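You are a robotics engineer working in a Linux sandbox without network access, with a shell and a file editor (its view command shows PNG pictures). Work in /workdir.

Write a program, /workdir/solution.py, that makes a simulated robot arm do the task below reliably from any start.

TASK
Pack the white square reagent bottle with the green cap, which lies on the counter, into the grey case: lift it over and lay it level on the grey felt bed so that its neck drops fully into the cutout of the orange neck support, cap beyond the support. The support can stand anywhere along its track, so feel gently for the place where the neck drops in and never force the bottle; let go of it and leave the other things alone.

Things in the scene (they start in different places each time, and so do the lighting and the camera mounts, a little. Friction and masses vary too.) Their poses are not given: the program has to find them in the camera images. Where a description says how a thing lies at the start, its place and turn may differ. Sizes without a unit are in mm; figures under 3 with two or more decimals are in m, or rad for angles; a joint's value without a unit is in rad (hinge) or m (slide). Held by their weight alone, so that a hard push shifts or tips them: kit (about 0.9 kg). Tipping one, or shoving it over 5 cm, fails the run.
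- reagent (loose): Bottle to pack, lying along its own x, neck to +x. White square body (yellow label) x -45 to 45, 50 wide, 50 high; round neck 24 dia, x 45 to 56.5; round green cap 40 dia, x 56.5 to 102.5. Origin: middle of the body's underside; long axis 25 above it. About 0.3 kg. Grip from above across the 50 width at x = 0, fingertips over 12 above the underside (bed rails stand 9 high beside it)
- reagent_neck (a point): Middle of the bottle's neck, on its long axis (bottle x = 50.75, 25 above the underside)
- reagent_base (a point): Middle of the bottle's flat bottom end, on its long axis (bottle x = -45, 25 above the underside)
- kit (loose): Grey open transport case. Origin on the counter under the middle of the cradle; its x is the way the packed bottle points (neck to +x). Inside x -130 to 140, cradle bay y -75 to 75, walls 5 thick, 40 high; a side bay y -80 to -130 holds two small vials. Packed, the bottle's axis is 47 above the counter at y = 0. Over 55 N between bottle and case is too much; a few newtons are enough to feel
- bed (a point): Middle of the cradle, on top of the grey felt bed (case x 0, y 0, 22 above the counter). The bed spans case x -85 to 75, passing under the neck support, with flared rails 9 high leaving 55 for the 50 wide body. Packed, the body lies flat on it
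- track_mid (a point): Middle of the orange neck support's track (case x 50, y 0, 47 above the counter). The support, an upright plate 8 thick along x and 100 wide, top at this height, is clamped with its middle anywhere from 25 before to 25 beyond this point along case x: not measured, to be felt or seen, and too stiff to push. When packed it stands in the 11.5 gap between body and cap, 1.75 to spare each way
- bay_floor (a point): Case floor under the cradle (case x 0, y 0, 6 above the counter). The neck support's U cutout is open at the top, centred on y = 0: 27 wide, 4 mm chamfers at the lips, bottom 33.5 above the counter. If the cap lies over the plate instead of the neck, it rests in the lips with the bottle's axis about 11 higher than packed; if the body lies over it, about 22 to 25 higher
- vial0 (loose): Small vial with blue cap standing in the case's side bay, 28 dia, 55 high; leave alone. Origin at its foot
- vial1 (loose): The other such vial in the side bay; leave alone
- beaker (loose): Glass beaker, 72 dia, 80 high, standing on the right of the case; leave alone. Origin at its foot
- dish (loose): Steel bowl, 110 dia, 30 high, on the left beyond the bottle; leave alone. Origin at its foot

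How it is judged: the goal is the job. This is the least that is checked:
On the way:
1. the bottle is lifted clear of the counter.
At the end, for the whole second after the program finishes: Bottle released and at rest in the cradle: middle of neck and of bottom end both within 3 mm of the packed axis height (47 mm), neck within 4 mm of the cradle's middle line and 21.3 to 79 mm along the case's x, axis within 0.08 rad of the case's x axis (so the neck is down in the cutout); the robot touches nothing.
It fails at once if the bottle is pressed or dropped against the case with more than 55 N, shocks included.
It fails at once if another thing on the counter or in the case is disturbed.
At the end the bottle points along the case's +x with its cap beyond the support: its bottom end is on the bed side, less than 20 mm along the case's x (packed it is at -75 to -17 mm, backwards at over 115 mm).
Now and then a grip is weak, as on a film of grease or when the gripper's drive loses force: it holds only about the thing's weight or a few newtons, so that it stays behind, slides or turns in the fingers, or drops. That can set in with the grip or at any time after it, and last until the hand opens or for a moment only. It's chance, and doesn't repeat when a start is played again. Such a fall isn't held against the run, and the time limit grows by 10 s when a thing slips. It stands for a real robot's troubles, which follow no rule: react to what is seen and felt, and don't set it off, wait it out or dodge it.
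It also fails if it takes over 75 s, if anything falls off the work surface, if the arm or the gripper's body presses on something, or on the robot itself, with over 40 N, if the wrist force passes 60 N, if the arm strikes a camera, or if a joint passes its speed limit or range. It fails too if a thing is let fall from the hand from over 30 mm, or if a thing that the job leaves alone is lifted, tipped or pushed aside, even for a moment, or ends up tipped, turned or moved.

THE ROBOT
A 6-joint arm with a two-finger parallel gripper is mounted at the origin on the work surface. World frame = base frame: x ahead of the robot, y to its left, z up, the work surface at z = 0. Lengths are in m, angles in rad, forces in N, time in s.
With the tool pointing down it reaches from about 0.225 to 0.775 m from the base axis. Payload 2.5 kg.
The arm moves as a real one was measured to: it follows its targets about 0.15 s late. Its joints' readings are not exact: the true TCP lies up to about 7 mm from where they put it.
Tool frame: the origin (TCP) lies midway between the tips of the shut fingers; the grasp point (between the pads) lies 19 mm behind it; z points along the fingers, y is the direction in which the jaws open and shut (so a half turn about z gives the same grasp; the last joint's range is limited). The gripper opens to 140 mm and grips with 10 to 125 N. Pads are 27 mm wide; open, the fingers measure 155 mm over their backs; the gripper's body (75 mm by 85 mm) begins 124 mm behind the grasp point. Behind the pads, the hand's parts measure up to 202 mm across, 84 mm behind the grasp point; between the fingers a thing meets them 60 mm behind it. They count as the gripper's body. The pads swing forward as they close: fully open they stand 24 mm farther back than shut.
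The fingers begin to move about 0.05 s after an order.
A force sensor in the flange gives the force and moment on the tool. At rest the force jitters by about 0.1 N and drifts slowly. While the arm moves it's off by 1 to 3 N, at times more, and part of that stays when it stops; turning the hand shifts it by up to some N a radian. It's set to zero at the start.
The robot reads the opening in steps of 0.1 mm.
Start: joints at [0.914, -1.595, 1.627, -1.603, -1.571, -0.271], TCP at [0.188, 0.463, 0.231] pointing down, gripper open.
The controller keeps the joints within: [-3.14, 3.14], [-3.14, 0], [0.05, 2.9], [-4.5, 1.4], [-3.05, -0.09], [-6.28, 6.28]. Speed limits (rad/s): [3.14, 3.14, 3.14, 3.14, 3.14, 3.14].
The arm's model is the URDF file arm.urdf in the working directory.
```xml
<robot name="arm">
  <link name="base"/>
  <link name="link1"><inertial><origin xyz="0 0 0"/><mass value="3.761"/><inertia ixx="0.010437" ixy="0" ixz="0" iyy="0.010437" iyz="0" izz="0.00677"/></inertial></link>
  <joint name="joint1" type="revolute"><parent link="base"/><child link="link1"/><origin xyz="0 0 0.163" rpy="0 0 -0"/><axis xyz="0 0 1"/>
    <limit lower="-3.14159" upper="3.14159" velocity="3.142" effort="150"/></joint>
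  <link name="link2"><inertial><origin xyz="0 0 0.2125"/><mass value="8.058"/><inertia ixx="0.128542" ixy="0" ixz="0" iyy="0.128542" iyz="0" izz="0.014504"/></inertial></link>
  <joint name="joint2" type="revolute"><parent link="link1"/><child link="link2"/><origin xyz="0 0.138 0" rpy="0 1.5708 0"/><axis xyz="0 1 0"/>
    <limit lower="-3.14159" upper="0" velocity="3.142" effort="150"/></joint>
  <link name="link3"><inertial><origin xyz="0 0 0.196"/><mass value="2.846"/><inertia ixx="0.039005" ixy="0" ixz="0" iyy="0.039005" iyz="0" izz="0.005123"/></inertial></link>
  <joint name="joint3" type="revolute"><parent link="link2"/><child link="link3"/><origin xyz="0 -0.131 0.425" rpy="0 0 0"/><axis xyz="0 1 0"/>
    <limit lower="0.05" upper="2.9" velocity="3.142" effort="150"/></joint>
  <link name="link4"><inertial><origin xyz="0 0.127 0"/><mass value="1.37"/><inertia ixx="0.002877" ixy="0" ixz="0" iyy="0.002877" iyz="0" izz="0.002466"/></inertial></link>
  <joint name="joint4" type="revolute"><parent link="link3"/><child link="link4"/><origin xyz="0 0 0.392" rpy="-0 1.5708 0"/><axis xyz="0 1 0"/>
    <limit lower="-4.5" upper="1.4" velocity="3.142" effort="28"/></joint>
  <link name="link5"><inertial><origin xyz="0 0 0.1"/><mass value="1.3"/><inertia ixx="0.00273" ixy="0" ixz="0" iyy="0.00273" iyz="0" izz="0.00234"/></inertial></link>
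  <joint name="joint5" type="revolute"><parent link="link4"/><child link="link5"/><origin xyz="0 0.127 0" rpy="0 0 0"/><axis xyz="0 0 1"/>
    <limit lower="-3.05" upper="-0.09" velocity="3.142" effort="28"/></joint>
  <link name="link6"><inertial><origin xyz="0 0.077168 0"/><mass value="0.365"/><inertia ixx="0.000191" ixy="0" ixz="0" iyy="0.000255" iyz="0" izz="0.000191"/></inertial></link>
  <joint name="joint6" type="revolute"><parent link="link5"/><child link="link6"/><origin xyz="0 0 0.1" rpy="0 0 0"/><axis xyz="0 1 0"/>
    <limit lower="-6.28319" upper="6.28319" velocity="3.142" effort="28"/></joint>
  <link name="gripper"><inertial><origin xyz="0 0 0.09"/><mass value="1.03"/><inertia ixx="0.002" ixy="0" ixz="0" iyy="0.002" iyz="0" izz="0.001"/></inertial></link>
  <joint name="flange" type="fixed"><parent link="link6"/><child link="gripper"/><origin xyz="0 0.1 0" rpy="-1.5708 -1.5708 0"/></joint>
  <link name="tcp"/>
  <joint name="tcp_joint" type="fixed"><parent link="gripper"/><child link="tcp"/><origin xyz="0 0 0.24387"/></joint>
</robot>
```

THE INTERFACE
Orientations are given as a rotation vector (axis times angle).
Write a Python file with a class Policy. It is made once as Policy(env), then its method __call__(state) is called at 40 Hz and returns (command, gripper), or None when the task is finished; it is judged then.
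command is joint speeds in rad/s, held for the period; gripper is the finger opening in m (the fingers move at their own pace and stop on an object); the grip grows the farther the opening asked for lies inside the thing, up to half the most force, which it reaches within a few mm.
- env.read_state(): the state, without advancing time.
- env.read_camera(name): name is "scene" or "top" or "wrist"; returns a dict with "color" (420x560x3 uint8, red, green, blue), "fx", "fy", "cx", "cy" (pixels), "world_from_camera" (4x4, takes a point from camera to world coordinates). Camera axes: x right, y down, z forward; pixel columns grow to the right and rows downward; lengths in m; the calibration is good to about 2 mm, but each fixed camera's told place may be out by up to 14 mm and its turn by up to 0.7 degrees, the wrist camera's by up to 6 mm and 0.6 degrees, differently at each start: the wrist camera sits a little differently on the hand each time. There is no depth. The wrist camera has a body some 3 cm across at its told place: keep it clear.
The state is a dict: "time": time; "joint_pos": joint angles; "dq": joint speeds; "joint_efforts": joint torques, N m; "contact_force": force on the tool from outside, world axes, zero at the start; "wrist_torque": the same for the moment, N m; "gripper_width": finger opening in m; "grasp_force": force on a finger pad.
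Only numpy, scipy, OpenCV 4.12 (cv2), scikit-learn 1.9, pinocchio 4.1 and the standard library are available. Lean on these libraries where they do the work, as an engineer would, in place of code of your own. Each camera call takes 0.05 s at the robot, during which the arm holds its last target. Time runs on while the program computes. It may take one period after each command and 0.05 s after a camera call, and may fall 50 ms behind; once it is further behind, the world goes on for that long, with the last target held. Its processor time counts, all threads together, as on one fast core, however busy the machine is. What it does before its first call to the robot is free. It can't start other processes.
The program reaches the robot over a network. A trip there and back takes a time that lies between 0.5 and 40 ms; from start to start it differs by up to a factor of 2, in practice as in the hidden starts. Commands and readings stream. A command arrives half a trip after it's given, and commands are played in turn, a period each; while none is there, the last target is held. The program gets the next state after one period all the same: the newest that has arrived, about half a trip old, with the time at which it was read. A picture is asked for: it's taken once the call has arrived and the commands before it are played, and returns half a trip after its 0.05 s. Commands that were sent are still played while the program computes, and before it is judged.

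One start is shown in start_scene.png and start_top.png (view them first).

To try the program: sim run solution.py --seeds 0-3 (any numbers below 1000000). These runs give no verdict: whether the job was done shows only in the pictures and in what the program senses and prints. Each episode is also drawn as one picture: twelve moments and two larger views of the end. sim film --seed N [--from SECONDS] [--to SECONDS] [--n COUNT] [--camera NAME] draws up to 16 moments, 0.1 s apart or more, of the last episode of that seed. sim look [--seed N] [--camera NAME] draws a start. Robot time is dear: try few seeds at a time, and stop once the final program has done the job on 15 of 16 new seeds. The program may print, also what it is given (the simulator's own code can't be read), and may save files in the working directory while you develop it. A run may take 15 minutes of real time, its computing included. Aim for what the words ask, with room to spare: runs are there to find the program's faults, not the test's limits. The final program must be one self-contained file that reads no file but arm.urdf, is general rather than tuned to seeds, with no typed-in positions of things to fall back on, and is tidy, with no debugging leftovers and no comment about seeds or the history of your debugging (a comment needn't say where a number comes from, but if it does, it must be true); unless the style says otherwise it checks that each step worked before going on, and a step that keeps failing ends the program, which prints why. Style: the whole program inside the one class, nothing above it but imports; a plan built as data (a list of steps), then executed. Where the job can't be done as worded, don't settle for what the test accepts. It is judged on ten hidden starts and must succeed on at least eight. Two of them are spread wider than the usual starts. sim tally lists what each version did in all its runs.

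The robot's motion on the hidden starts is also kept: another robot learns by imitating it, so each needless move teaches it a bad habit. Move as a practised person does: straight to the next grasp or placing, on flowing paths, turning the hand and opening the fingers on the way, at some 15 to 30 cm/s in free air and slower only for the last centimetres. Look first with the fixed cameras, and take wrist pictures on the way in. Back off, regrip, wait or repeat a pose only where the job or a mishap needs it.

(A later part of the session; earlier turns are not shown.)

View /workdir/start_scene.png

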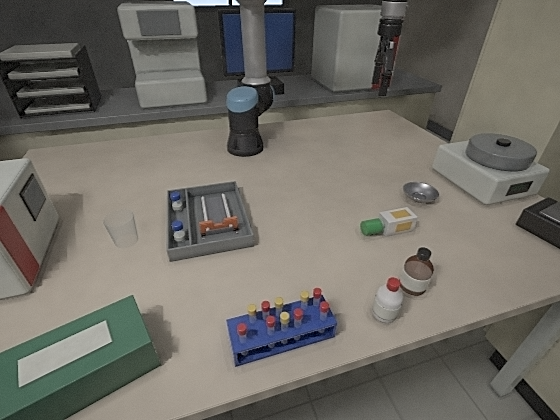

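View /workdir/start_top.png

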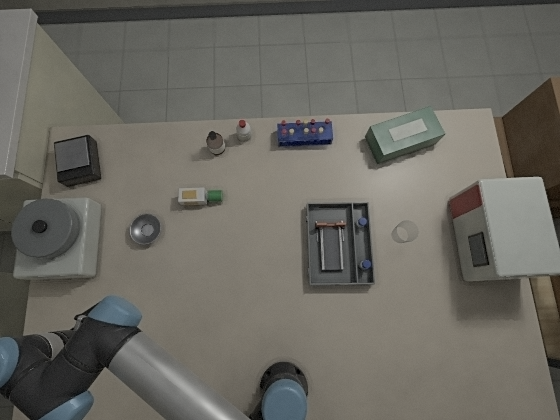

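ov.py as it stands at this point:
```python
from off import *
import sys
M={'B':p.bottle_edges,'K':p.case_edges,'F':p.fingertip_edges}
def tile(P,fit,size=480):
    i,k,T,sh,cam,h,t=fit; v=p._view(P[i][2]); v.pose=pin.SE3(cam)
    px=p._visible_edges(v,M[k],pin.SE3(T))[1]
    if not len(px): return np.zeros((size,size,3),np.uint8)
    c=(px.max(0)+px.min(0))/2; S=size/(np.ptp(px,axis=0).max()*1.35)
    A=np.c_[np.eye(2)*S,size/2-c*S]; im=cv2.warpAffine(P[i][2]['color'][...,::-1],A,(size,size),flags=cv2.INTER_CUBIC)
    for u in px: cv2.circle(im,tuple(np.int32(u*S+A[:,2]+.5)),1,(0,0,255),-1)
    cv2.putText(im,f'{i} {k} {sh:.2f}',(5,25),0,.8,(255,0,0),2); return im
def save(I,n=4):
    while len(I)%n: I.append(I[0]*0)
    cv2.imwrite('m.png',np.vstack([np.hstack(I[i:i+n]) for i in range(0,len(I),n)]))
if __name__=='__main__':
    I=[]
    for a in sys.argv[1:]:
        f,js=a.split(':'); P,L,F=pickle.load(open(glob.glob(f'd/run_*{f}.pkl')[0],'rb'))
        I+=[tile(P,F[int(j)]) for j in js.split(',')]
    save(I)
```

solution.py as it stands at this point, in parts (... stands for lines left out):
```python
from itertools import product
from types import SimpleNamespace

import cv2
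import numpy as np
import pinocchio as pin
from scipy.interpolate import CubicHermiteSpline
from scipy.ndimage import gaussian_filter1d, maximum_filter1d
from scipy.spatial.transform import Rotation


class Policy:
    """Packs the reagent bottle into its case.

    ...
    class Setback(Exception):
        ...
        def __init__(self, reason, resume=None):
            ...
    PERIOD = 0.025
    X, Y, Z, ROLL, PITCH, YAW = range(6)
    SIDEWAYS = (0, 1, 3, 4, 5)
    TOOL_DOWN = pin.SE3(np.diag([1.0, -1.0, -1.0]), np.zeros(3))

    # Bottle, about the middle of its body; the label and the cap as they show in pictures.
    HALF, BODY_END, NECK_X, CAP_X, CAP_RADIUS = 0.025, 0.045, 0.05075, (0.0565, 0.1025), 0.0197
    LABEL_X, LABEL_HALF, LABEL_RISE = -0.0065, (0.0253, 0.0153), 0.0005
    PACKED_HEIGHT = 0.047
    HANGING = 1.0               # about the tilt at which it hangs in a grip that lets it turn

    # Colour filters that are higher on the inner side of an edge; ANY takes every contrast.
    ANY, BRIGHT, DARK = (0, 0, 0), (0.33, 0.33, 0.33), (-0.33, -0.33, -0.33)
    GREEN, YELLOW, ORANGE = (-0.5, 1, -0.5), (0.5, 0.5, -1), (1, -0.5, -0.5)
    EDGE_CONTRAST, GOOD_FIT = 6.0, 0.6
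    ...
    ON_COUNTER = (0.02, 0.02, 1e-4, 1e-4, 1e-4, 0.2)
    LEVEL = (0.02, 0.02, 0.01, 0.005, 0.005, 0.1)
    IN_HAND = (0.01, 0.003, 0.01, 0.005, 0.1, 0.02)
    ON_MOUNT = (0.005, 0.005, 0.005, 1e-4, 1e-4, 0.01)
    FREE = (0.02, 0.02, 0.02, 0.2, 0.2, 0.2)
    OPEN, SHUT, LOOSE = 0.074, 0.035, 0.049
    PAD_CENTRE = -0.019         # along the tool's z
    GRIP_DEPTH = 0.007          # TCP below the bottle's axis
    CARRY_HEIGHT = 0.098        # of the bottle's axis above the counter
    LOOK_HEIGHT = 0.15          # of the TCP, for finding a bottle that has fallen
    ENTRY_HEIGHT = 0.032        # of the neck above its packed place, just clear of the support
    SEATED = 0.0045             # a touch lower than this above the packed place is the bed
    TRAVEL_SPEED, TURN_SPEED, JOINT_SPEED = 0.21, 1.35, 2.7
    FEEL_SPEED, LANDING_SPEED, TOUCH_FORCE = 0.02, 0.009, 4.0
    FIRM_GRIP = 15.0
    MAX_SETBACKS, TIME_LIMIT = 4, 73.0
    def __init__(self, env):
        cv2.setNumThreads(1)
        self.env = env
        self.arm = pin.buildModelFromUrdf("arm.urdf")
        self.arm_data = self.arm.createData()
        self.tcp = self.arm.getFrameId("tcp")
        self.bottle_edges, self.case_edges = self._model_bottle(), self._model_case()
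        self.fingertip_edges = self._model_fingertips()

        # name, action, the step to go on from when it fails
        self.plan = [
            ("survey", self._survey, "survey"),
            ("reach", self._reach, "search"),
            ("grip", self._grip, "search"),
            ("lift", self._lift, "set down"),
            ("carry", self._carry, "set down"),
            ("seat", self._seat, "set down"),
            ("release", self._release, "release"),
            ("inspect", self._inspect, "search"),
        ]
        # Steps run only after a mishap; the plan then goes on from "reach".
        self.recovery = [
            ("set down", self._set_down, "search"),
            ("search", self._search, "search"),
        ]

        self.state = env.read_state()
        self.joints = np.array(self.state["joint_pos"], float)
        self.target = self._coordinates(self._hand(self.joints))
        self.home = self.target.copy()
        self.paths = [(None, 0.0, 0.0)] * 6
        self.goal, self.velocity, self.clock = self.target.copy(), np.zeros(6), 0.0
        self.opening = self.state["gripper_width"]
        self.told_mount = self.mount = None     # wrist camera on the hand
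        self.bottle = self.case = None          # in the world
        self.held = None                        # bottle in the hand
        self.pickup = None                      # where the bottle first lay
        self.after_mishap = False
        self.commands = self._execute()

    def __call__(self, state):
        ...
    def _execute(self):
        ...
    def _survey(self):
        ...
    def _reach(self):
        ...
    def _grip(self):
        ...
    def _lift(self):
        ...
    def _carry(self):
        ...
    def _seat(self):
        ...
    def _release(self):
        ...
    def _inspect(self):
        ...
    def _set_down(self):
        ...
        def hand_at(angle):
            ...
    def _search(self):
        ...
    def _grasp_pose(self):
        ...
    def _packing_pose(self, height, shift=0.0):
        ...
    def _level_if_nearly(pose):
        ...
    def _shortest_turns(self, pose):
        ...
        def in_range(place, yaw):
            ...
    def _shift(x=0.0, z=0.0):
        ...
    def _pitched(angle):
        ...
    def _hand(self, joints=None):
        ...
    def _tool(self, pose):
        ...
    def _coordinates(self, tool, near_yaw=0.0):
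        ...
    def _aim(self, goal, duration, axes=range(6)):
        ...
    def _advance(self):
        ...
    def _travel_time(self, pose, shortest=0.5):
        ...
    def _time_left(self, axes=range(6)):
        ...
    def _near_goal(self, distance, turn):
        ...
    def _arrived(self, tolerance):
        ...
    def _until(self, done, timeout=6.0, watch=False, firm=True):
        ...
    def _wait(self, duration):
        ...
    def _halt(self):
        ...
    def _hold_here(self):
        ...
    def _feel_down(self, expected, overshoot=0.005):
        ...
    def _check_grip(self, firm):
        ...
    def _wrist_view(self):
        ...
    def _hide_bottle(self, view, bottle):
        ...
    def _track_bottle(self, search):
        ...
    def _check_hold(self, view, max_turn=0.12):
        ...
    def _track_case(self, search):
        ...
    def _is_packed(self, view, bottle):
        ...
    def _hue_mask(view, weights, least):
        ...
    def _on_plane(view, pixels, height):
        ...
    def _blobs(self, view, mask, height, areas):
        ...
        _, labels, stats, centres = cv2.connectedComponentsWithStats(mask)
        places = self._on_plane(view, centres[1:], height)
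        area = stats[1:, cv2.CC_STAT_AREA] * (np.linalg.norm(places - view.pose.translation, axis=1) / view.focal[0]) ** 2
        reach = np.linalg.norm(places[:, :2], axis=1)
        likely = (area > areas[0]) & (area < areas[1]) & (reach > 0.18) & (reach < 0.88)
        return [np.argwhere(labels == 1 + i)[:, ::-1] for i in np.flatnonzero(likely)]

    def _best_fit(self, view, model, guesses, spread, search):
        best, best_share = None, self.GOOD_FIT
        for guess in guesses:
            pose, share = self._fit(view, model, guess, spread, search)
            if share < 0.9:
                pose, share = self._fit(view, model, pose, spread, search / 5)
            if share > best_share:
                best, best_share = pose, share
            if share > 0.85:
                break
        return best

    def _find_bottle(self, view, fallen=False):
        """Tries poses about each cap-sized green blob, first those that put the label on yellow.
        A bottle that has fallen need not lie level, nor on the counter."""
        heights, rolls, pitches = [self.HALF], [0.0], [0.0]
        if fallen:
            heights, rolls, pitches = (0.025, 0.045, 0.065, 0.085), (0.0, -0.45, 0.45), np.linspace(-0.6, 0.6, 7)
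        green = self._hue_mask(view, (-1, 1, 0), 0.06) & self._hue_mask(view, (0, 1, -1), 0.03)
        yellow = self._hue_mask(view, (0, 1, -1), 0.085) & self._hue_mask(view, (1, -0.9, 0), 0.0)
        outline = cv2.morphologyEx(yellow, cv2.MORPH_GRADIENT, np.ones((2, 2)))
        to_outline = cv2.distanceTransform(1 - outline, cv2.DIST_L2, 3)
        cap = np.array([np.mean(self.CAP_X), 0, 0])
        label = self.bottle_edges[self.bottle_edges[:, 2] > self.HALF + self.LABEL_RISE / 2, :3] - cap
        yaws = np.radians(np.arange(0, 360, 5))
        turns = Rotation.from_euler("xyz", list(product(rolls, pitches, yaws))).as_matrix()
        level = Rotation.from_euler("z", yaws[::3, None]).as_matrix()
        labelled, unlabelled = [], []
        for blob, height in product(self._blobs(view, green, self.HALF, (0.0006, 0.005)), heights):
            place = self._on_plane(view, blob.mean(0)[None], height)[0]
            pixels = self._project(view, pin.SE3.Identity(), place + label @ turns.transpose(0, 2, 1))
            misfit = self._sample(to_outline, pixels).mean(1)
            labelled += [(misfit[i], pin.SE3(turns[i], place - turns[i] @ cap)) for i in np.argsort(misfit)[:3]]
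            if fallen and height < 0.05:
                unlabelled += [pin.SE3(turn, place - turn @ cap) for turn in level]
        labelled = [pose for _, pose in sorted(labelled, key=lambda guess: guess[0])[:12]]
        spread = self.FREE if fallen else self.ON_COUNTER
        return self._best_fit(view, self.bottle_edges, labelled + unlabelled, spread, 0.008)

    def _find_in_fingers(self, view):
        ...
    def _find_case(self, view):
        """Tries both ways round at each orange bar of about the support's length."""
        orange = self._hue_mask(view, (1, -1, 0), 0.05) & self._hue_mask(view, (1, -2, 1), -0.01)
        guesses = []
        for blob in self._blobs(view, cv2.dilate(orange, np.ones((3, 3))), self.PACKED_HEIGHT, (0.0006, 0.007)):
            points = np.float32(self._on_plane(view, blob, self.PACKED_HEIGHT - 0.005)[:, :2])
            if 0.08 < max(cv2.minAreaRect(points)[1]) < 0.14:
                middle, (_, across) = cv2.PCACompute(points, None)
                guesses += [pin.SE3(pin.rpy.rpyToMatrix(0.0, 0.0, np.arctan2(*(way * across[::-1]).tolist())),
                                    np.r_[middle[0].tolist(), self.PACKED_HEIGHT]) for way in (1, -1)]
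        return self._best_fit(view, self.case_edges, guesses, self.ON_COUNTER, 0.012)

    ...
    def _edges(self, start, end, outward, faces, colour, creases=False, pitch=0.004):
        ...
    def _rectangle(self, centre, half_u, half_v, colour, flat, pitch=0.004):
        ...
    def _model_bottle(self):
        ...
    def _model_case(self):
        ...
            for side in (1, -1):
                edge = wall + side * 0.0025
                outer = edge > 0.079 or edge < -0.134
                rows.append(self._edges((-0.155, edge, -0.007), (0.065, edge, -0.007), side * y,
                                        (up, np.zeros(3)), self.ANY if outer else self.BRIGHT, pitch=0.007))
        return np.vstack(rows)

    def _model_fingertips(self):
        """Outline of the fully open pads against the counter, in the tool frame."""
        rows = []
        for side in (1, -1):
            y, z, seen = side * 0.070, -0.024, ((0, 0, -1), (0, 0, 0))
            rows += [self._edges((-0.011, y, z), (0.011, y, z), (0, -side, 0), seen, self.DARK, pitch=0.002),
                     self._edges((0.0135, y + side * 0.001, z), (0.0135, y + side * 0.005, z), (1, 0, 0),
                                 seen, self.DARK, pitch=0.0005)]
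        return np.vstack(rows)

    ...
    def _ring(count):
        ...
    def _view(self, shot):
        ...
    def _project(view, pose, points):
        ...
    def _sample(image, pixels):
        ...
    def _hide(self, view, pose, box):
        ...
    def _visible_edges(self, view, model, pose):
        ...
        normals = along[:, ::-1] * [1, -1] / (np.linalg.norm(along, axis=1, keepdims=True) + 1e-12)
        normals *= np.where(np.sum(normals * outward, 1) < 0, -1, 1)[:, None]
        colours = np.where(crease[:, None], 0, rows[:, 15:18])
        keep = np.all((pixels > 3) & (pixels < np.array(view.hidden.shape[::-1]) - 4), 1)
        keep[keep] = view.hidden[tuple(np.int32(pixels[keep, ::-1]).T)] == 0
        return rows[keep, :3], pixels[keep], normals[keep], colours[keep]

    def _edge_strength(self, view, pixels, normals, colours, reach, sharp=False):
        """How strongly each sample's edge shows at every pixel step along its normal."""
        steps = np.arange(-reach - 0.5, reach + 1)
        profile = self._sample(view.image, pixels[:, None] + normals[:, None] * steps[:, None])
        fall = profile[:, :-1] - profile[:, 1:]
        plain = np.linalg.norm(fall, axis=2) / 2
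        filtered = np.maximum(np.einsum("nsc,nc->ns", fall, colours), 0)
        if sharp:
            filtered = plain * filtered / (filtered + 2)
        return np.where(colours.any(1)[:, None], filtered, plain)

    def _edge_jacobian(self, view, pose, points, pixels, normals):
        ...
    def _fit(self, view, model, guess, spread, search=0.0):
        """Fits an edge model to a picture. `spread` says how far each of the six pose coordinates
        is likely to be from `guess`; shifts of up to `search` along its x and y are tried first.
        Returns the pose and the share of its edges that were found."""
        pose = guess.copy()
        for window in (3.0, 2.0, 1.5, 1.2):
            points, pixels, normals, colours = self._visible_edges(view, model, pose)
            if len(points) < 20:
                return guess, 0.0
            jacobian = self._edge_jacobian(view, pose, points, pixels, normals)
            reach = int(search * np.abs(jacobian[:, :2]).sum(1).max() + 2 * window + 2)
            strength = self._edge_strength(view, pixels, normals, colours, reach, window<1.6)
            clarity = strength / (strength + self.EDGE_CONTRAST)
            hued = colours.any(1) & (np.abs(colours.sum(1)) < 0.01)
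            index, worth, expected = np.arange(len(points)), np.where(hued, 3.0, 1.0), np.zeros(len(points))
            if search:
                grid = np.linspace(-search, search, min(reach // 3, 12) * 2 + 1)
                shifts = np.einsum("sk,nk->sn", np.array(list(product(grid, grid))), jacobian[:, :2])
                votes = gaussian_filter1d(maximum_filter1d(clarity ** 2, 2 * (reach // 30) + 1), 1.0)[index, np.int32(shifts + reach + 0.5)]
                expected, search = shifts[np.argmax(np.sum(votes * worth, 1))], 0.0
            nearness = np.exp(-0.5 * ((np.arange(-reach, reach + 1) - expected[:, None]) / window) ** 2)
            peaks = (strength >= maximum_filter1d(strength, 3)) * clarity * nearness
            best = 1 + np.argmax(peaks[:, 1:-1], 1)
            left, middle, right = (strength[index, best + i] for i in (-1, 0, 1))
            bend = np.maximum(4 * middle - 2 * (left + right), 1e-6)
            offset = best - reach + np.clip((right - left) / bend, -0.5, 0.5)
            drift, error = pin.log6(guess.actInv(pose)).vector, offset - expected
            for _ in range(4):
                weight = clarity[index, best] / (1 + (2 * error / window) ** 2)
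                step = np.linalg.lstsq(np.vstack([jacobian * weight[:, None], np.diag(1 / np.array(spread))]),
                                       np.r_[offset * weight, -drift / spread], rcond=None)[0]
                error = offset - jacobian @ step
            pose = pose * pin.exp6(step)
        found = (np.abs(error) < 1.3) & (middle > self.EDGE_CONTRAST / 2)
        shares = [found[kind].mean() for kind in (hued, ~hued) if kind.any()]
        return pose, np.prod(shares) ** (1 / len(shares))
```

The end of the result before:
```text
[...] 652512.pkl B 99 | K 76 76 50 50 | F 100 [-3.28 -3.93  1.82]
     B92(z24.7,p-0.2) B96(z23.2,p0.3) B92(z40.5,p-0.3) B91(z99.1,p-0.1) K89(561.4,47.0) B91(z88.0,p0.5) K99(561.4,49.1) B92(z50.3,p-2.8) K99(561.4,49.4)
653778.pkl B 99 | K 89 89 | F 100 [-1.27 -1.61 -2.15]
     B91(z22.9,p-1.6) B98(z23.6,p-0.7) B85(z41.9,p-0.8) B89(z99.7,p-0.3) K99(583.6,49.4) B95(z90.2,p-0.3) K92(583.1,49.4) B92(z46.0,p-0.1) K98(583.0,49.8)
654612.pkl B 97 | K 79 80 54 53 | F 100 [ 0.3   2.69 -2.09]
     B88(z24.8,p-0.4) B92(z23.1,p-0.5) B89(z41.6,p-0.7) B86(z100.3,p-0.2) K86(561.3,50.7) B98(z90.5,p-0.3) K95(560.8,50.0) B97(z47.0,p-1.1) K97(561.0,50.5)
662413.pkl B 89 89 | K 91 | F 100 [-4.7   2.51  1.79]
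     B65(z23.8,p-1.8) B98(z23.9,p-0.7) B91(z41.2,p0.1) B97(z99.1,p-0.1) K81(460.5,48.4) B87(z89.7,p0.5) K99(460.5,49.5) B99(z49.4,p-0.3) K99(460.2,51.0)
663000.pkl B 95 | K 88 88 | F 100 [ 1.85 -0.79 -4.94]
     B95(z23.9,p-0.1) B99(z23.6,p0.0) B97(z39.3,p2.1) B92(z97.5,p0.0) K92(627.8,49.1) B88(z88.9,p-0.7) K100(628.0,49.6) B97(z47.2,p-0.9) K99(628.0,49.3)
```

```bash
cd /workdir; cat > t.py <<'E'
from ov import *
ld=lambda f: pickle.load(open(glob.glob(f'd/run_*{f}.pkl')[0],'rb'))
I=[]
def T(P,i,k,v,r,sh=0): I.append(tile(P,(i,k,r.homogeneous,sh,v.pose.homogeneous,None,0),640))
for f in('581922','652512'):
    P,L,F=ld(f); i,k,M_,sh,cam,h,t=[x for x in F if x[1]=='B'][-1]; v=p._view(P[i][2]); v.pose=pin.SE3(cam)
    T(P,i,k,v,p._best_fit(v,M[k],[pin.SE3(M_)*p._shift(.002,.002)],p.IN_HAND,.004))
P,L,F=ld('582916'); v=p._view(P[0][2]); T(P,0,'K',v,p._find_case(v))
P,L,F=ld('662413'); I.append(tile(P,F[8],640))
P=pickle.load(open(sorted(glob.glob('d/run_*'))[0],'rb'))[0]; v=p._view(P[1][2]); p.GOOD_FIT=0; T(P,1,'B',v,p._find_bottle(v)); T(P,1,'K',v,p._find_case(v))
save(I,3)
E
python t.py
```

View /workdir/m.png

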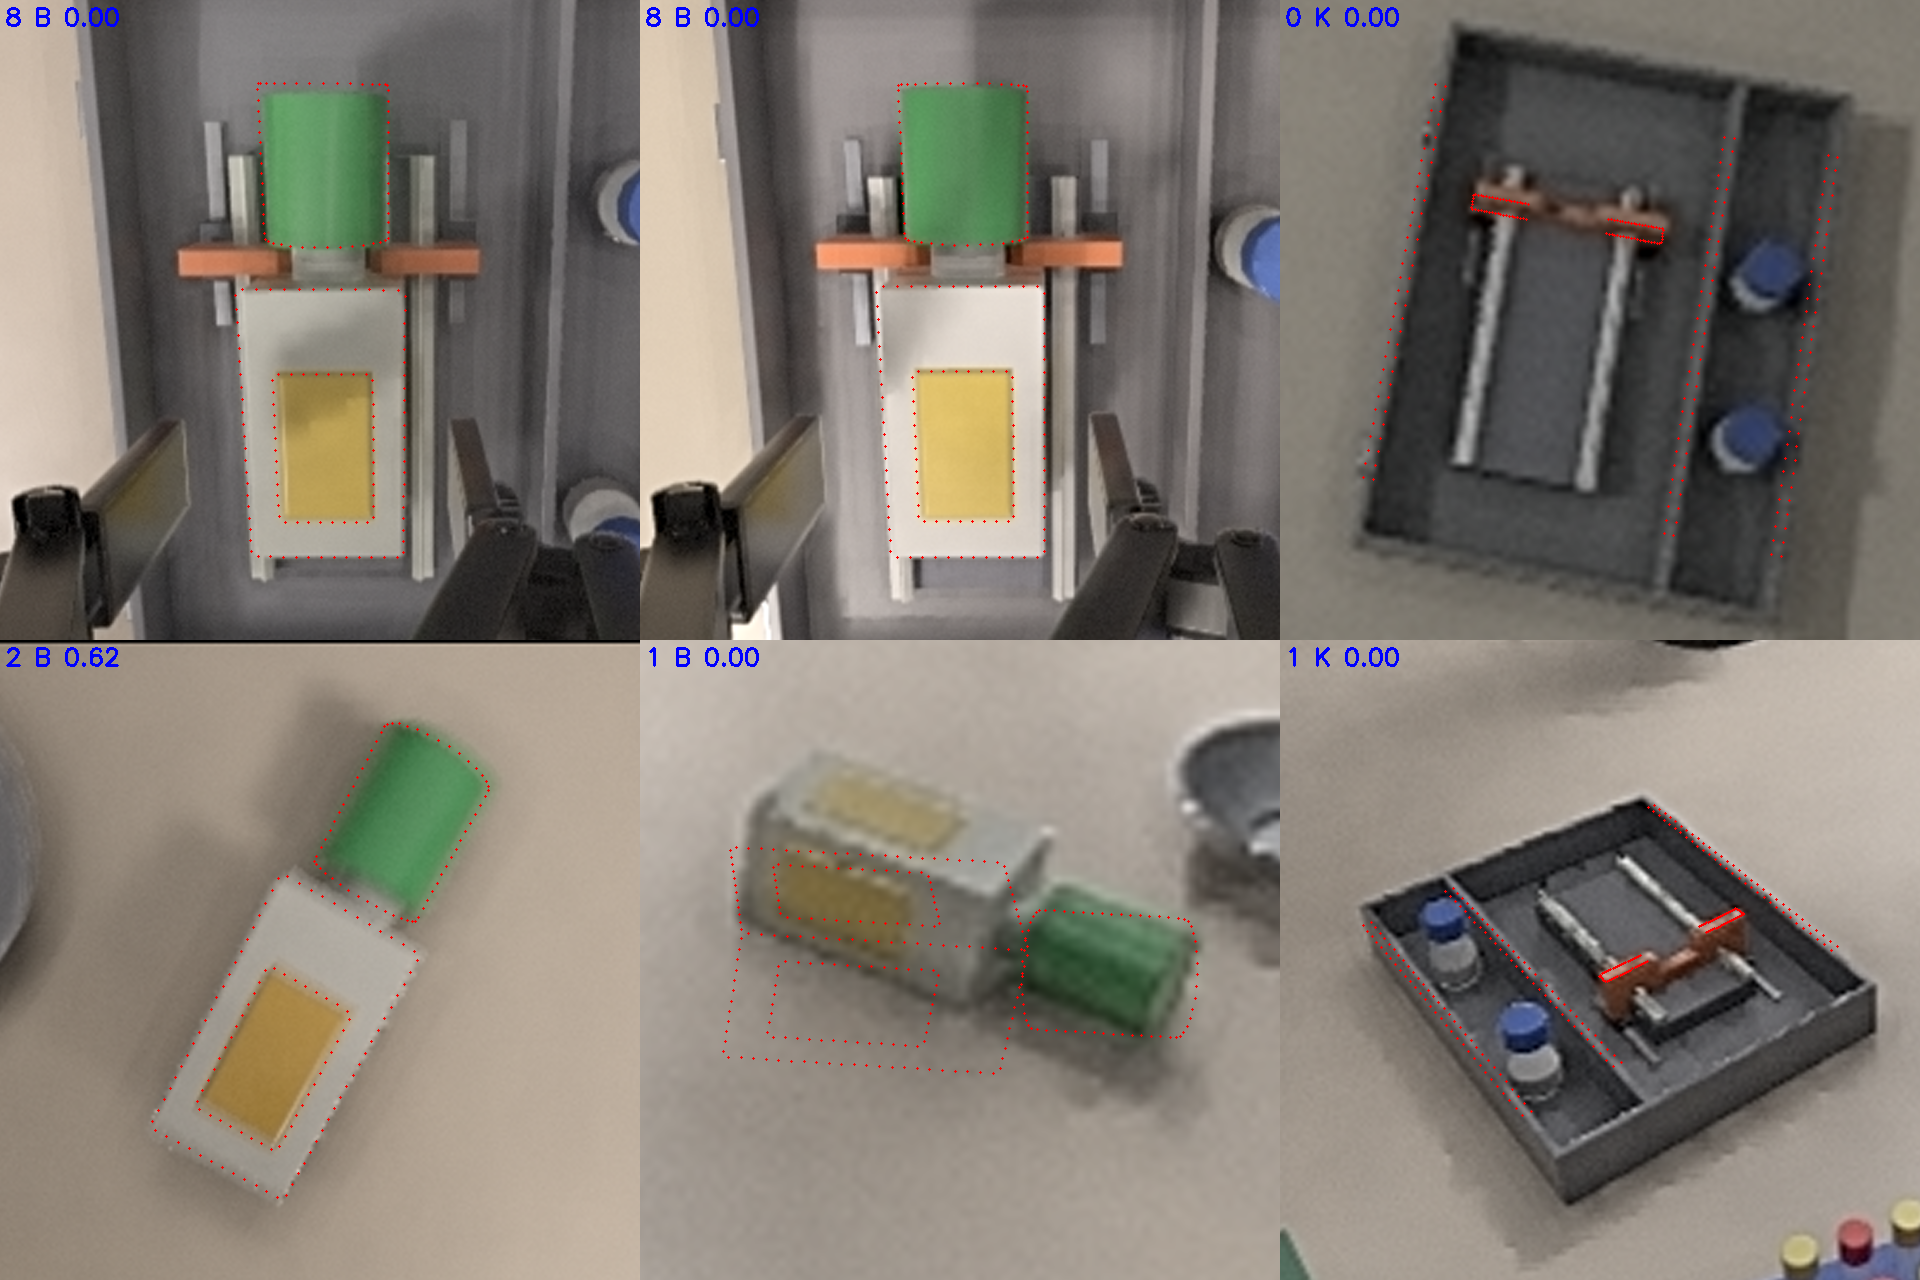

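```bash
cd /workdir; cat > ed.py <<'E'
s=open('solution.py').read()
def rep(a,b):
    global s
    assert s.count(a)==1,(s.count(a),a); s=s.replace(a,b)
def block(a,b,new):
    global s
    i=s.index(a); j=s.index(b,i); s=s[:i]+new+s[j:]
def done(): open('solution.py','w').write(s)
E
python - <<'E'
from ed import *
rep("reach, window<1.6)","reach)"); rep("reach, sharp=False)","reach)")
rep("""        if sharp:
            filtered = plain * filtered / (filtered + 2)
""","")
rep("""            labelled += [(misfit[i], pin.SE3(turns[i], place - turns[i] @ cap)) for i in np.argsort(misfit)[:3]]
""","""            dips = misfit == minimum_filter1d(misfit.reshape(-1, len(yaws)), 5, mode="wrap").ravel()
            best = np.argsort(np.where(dips, misfit, np.inf))[:3]
            labelled += [(misfit[i], pin.SE3(turns[i], place - turns[i] @ cap)) for i in best]
""")
rep("gaussian_filter1d, maximum_filter1d","gaussian_filter1d, maximum_filter1d, minimum_filter1d")
rep("    def _model_fingertips",'''    def _model_rails(self):
        """The bed's pale rails behind the support, which tell which way round the case stands."""
        return np.vstack([self._edges((-0.108, side * y, -0.016), (-0.012, side * y, -0.016), (0, side * out, 0),
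                                      ((0, 0, 1), (0, 0, 0)), self.BRIGHT, pitch=0.003)
                          for side in (1, -1) for y, out in ((0.028, -1), (0.036, 1))])

    def _model_fingertips''')
rep("""        return self._best_fit(view, self.case_edges, guesses, self.ON_COUNTER, 0.012)""",
"""        edges = np.vstack([self.case_edges, self.rail_edges])
        return self._best_fit(view, edges, guesses, self.ON_COUNTER, 0.012, least=0.5)""")
rep("self.fingertip_edges = self._model_fingertips()","self.rail_edges, self.fingertip_edges = self._model_rails(), self._model_fingertips()")
rep("""spread, search):
        best, best_share = None, self.GOOD_FIT""","""spread, search, least=GOOD_FIT):
        \"\"\"The best fit from several guesses, or None if none finds `least` of its edges.\"\"\"
        best, best_share = None, least""")
rep("(0.0253, 0.0153)","(0.025, 0.015)")
done()
E
python ev.py
```

```text
[569.51 248.1   25.    -0.    -0.    29.85] 33 35 81 84 28 29 [ 576.68 -170.21   46.99   -0.     -0.     18.65] 68 68 49 50 18 19 15 13
[502.02 324.07  25.    -0.     0.   -51.93] 99 [581.62 -66.61  47.01   0.     0.   -19.83] 70 70 42 41
581186.pkl B 83 83 25 24 24 23 | K 70 70 35 35 | F 100 [-3.25  1.42 -3.05]
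     B85(z22.4,p-1.1) B90(z21.9,p1.7) B85(z42.2,p-0.2) B89(z100.2,p0.1) K97(607.6,44.7) B96(z88.4,p0.2) K95(608.4,48.8) B86(z47.9,p-0.8) K97(608.4,48.9)
581922.pkl B 84 85 | K 70 70 47 47 | F 100 [-2.53 -3.99 -1.85]
     B87(z23.9,p-2.1) B90(z24.9,p-0.6) B88(z41.2,p-0.0) B86(z98.9,p-0.1) K95(569.8,49.2) B93(z99.2,p-0.2) K98(570.1,49.3) B97(z89.6,p-0.3) K99(570.2,49.5) B73(z53.2,p-4.9) K100(570.4,49.5)
582916.pkl B 88 88 | K 71 71 43 43 | F 100 [-4.32  1.27  0.26]
     B95(z23.9,p-1.2) B93(z23.5,p-0.5) B95(z40.5,p-0.3) B98(z98.9,p-0.5) K84(553.6,48.2) B98(z89.1,p-0.9) K84(554.0,49.5) B100(z47.2,p-0.3) K93(554.4,50.0)
640249.pkl B 87 86 | K 73 73 33 33 | F 63 100 [-0.5   1.73 -5.31]
     B89(z26.9,p-2.0) B95(z28.8,p-0.3) B73(z44.6,p-0.1) B89(z99.4,p-0.4) K96(627.3,52.1) B92(z91.7,p-0.6) K99(627.5,53.8) B95(z52.1,p-0.7) K100(627.4,53.8)
640400.pkl B 98 | K 69 69 47 47 | F 100 [4.38 1.56 1.39]
     B89(z23.1,p-1.2) B91(z22.9,p0.8) B86(z41.1,p0.0) B88(z100.1,p-0.1) K97(546.7,48.4) B97(z90.2,p0.7) K98(547.2,49.4) B88(z47.8,p-0.7) K97(547.1,49.4)
640598.pkl B 91 | K 73 72 49 49 | F 100 [ 0.19 -0.08 -3.81]
     B96(z23.1,p-0.7) B92(z22.6,p1.5) B96(z40.4,p-0.1) B95(z98.7,p-0.5) K92(492.5,46.7) B98(z88.3,p-0.4) K83(492.2,48.8) B87(z47.3,p-0.6) K81(492.0,48.9)
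641041.pkl B 92 | K 70 70 37 38 | F 100 [1.1  0.16 3.38]
     B98(z22.8,p1.3) B95(z24.4,p0.2) B92(z39.9,p0.1) B95(z98.1,p0.8) K99(622.2,48.5) B97(z87.8,p0.5) K100(622.3,49.2) B99(z47.1,p-0.7) K100(622.3,49.2)
651206.pkl B 82 82 27 28 37 35 | K 69 69 45 45 | F 100 [-0.49 -1.32 -2.54]
     B90(z24.8,p0.2) B95(z24.5,p0.0) B91(z40.3,p0.1) B94(z98.1,p0.5) K81(489.3,47.0) B96(z88.6,p0.5) K86(489.7,48.9) B87(z48.0,p-0.1) K86(489.5,49.0)
652512.pkl B 88 88 | K 70 70 39 38 | F 100 [-3.28 -3.93  1.82]
     B90(z24.6,p-0.1) B99(z23.3,p0.3) B89(z40.6,p-0.1) B90(z99.5,p0.4) K94(561.5,47.4) B93(z87.9,p0.5) K100(561.5,49.2) B98(z47.9,p-1.0) K99(561.8,49.4)
653778.pkl B 98 | K 74 74 39 38 | F 100 [-1.27 -1.61 -2.16]
     B92(z22.4,p-1.4) B100(z23.6,p-0.7) B95(z41.8,p-0.4) B91(z99.9,p-0.1) K98(583.8,49.5) B93(z90.1,p0.0) K96(583.5,49.5) B93(z46.3,p-0.2) K98(583.0,49.8)
654612.pkl B 97 | K 69 69 40 40 | F 100 [ 0.31  2.69 -2.1 ]
     B96(z24.8,p-0.7) B97(z23.7,p-0.8) B92(z41.8,p-0.4) B84(z100.6,p0.2) K89(561.3,50.7) B98(z90.4,p0.0) K98(560.8,50.0) B99(z47.0,p-0.9) K89(561.5,50.5)
662413.pkl B 83 84 24 23 19 20 | K 71 71 49 49 | F 100 [-4.7   2.5   1.79]
     B75(z22.4,p-0.5) B98(z23.8,p-0.3) B91(z41.2,p0.4) B92(z99.1,p0.2) K76(460.7,49.5) B92(z89.6,p0.4) K95(460.4,49.5) B100(z49.2,p-0.3) K98(460.4,51.1)
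663000.pkl B 91 | K 72 72 46 46 | F 100 [ 1.86 -0.79 -4.94]
     B100(z23.7,p0.0) B99(z23.4,p0.3) B98(z39.3,p2.4) B93(z97.3,p0.2) K92(627.7,49.2) B90(z88.8,p-0.2) K100(627.9,49.6) B99(z46.7,p-0.6) K97(628.1,49.3)
```

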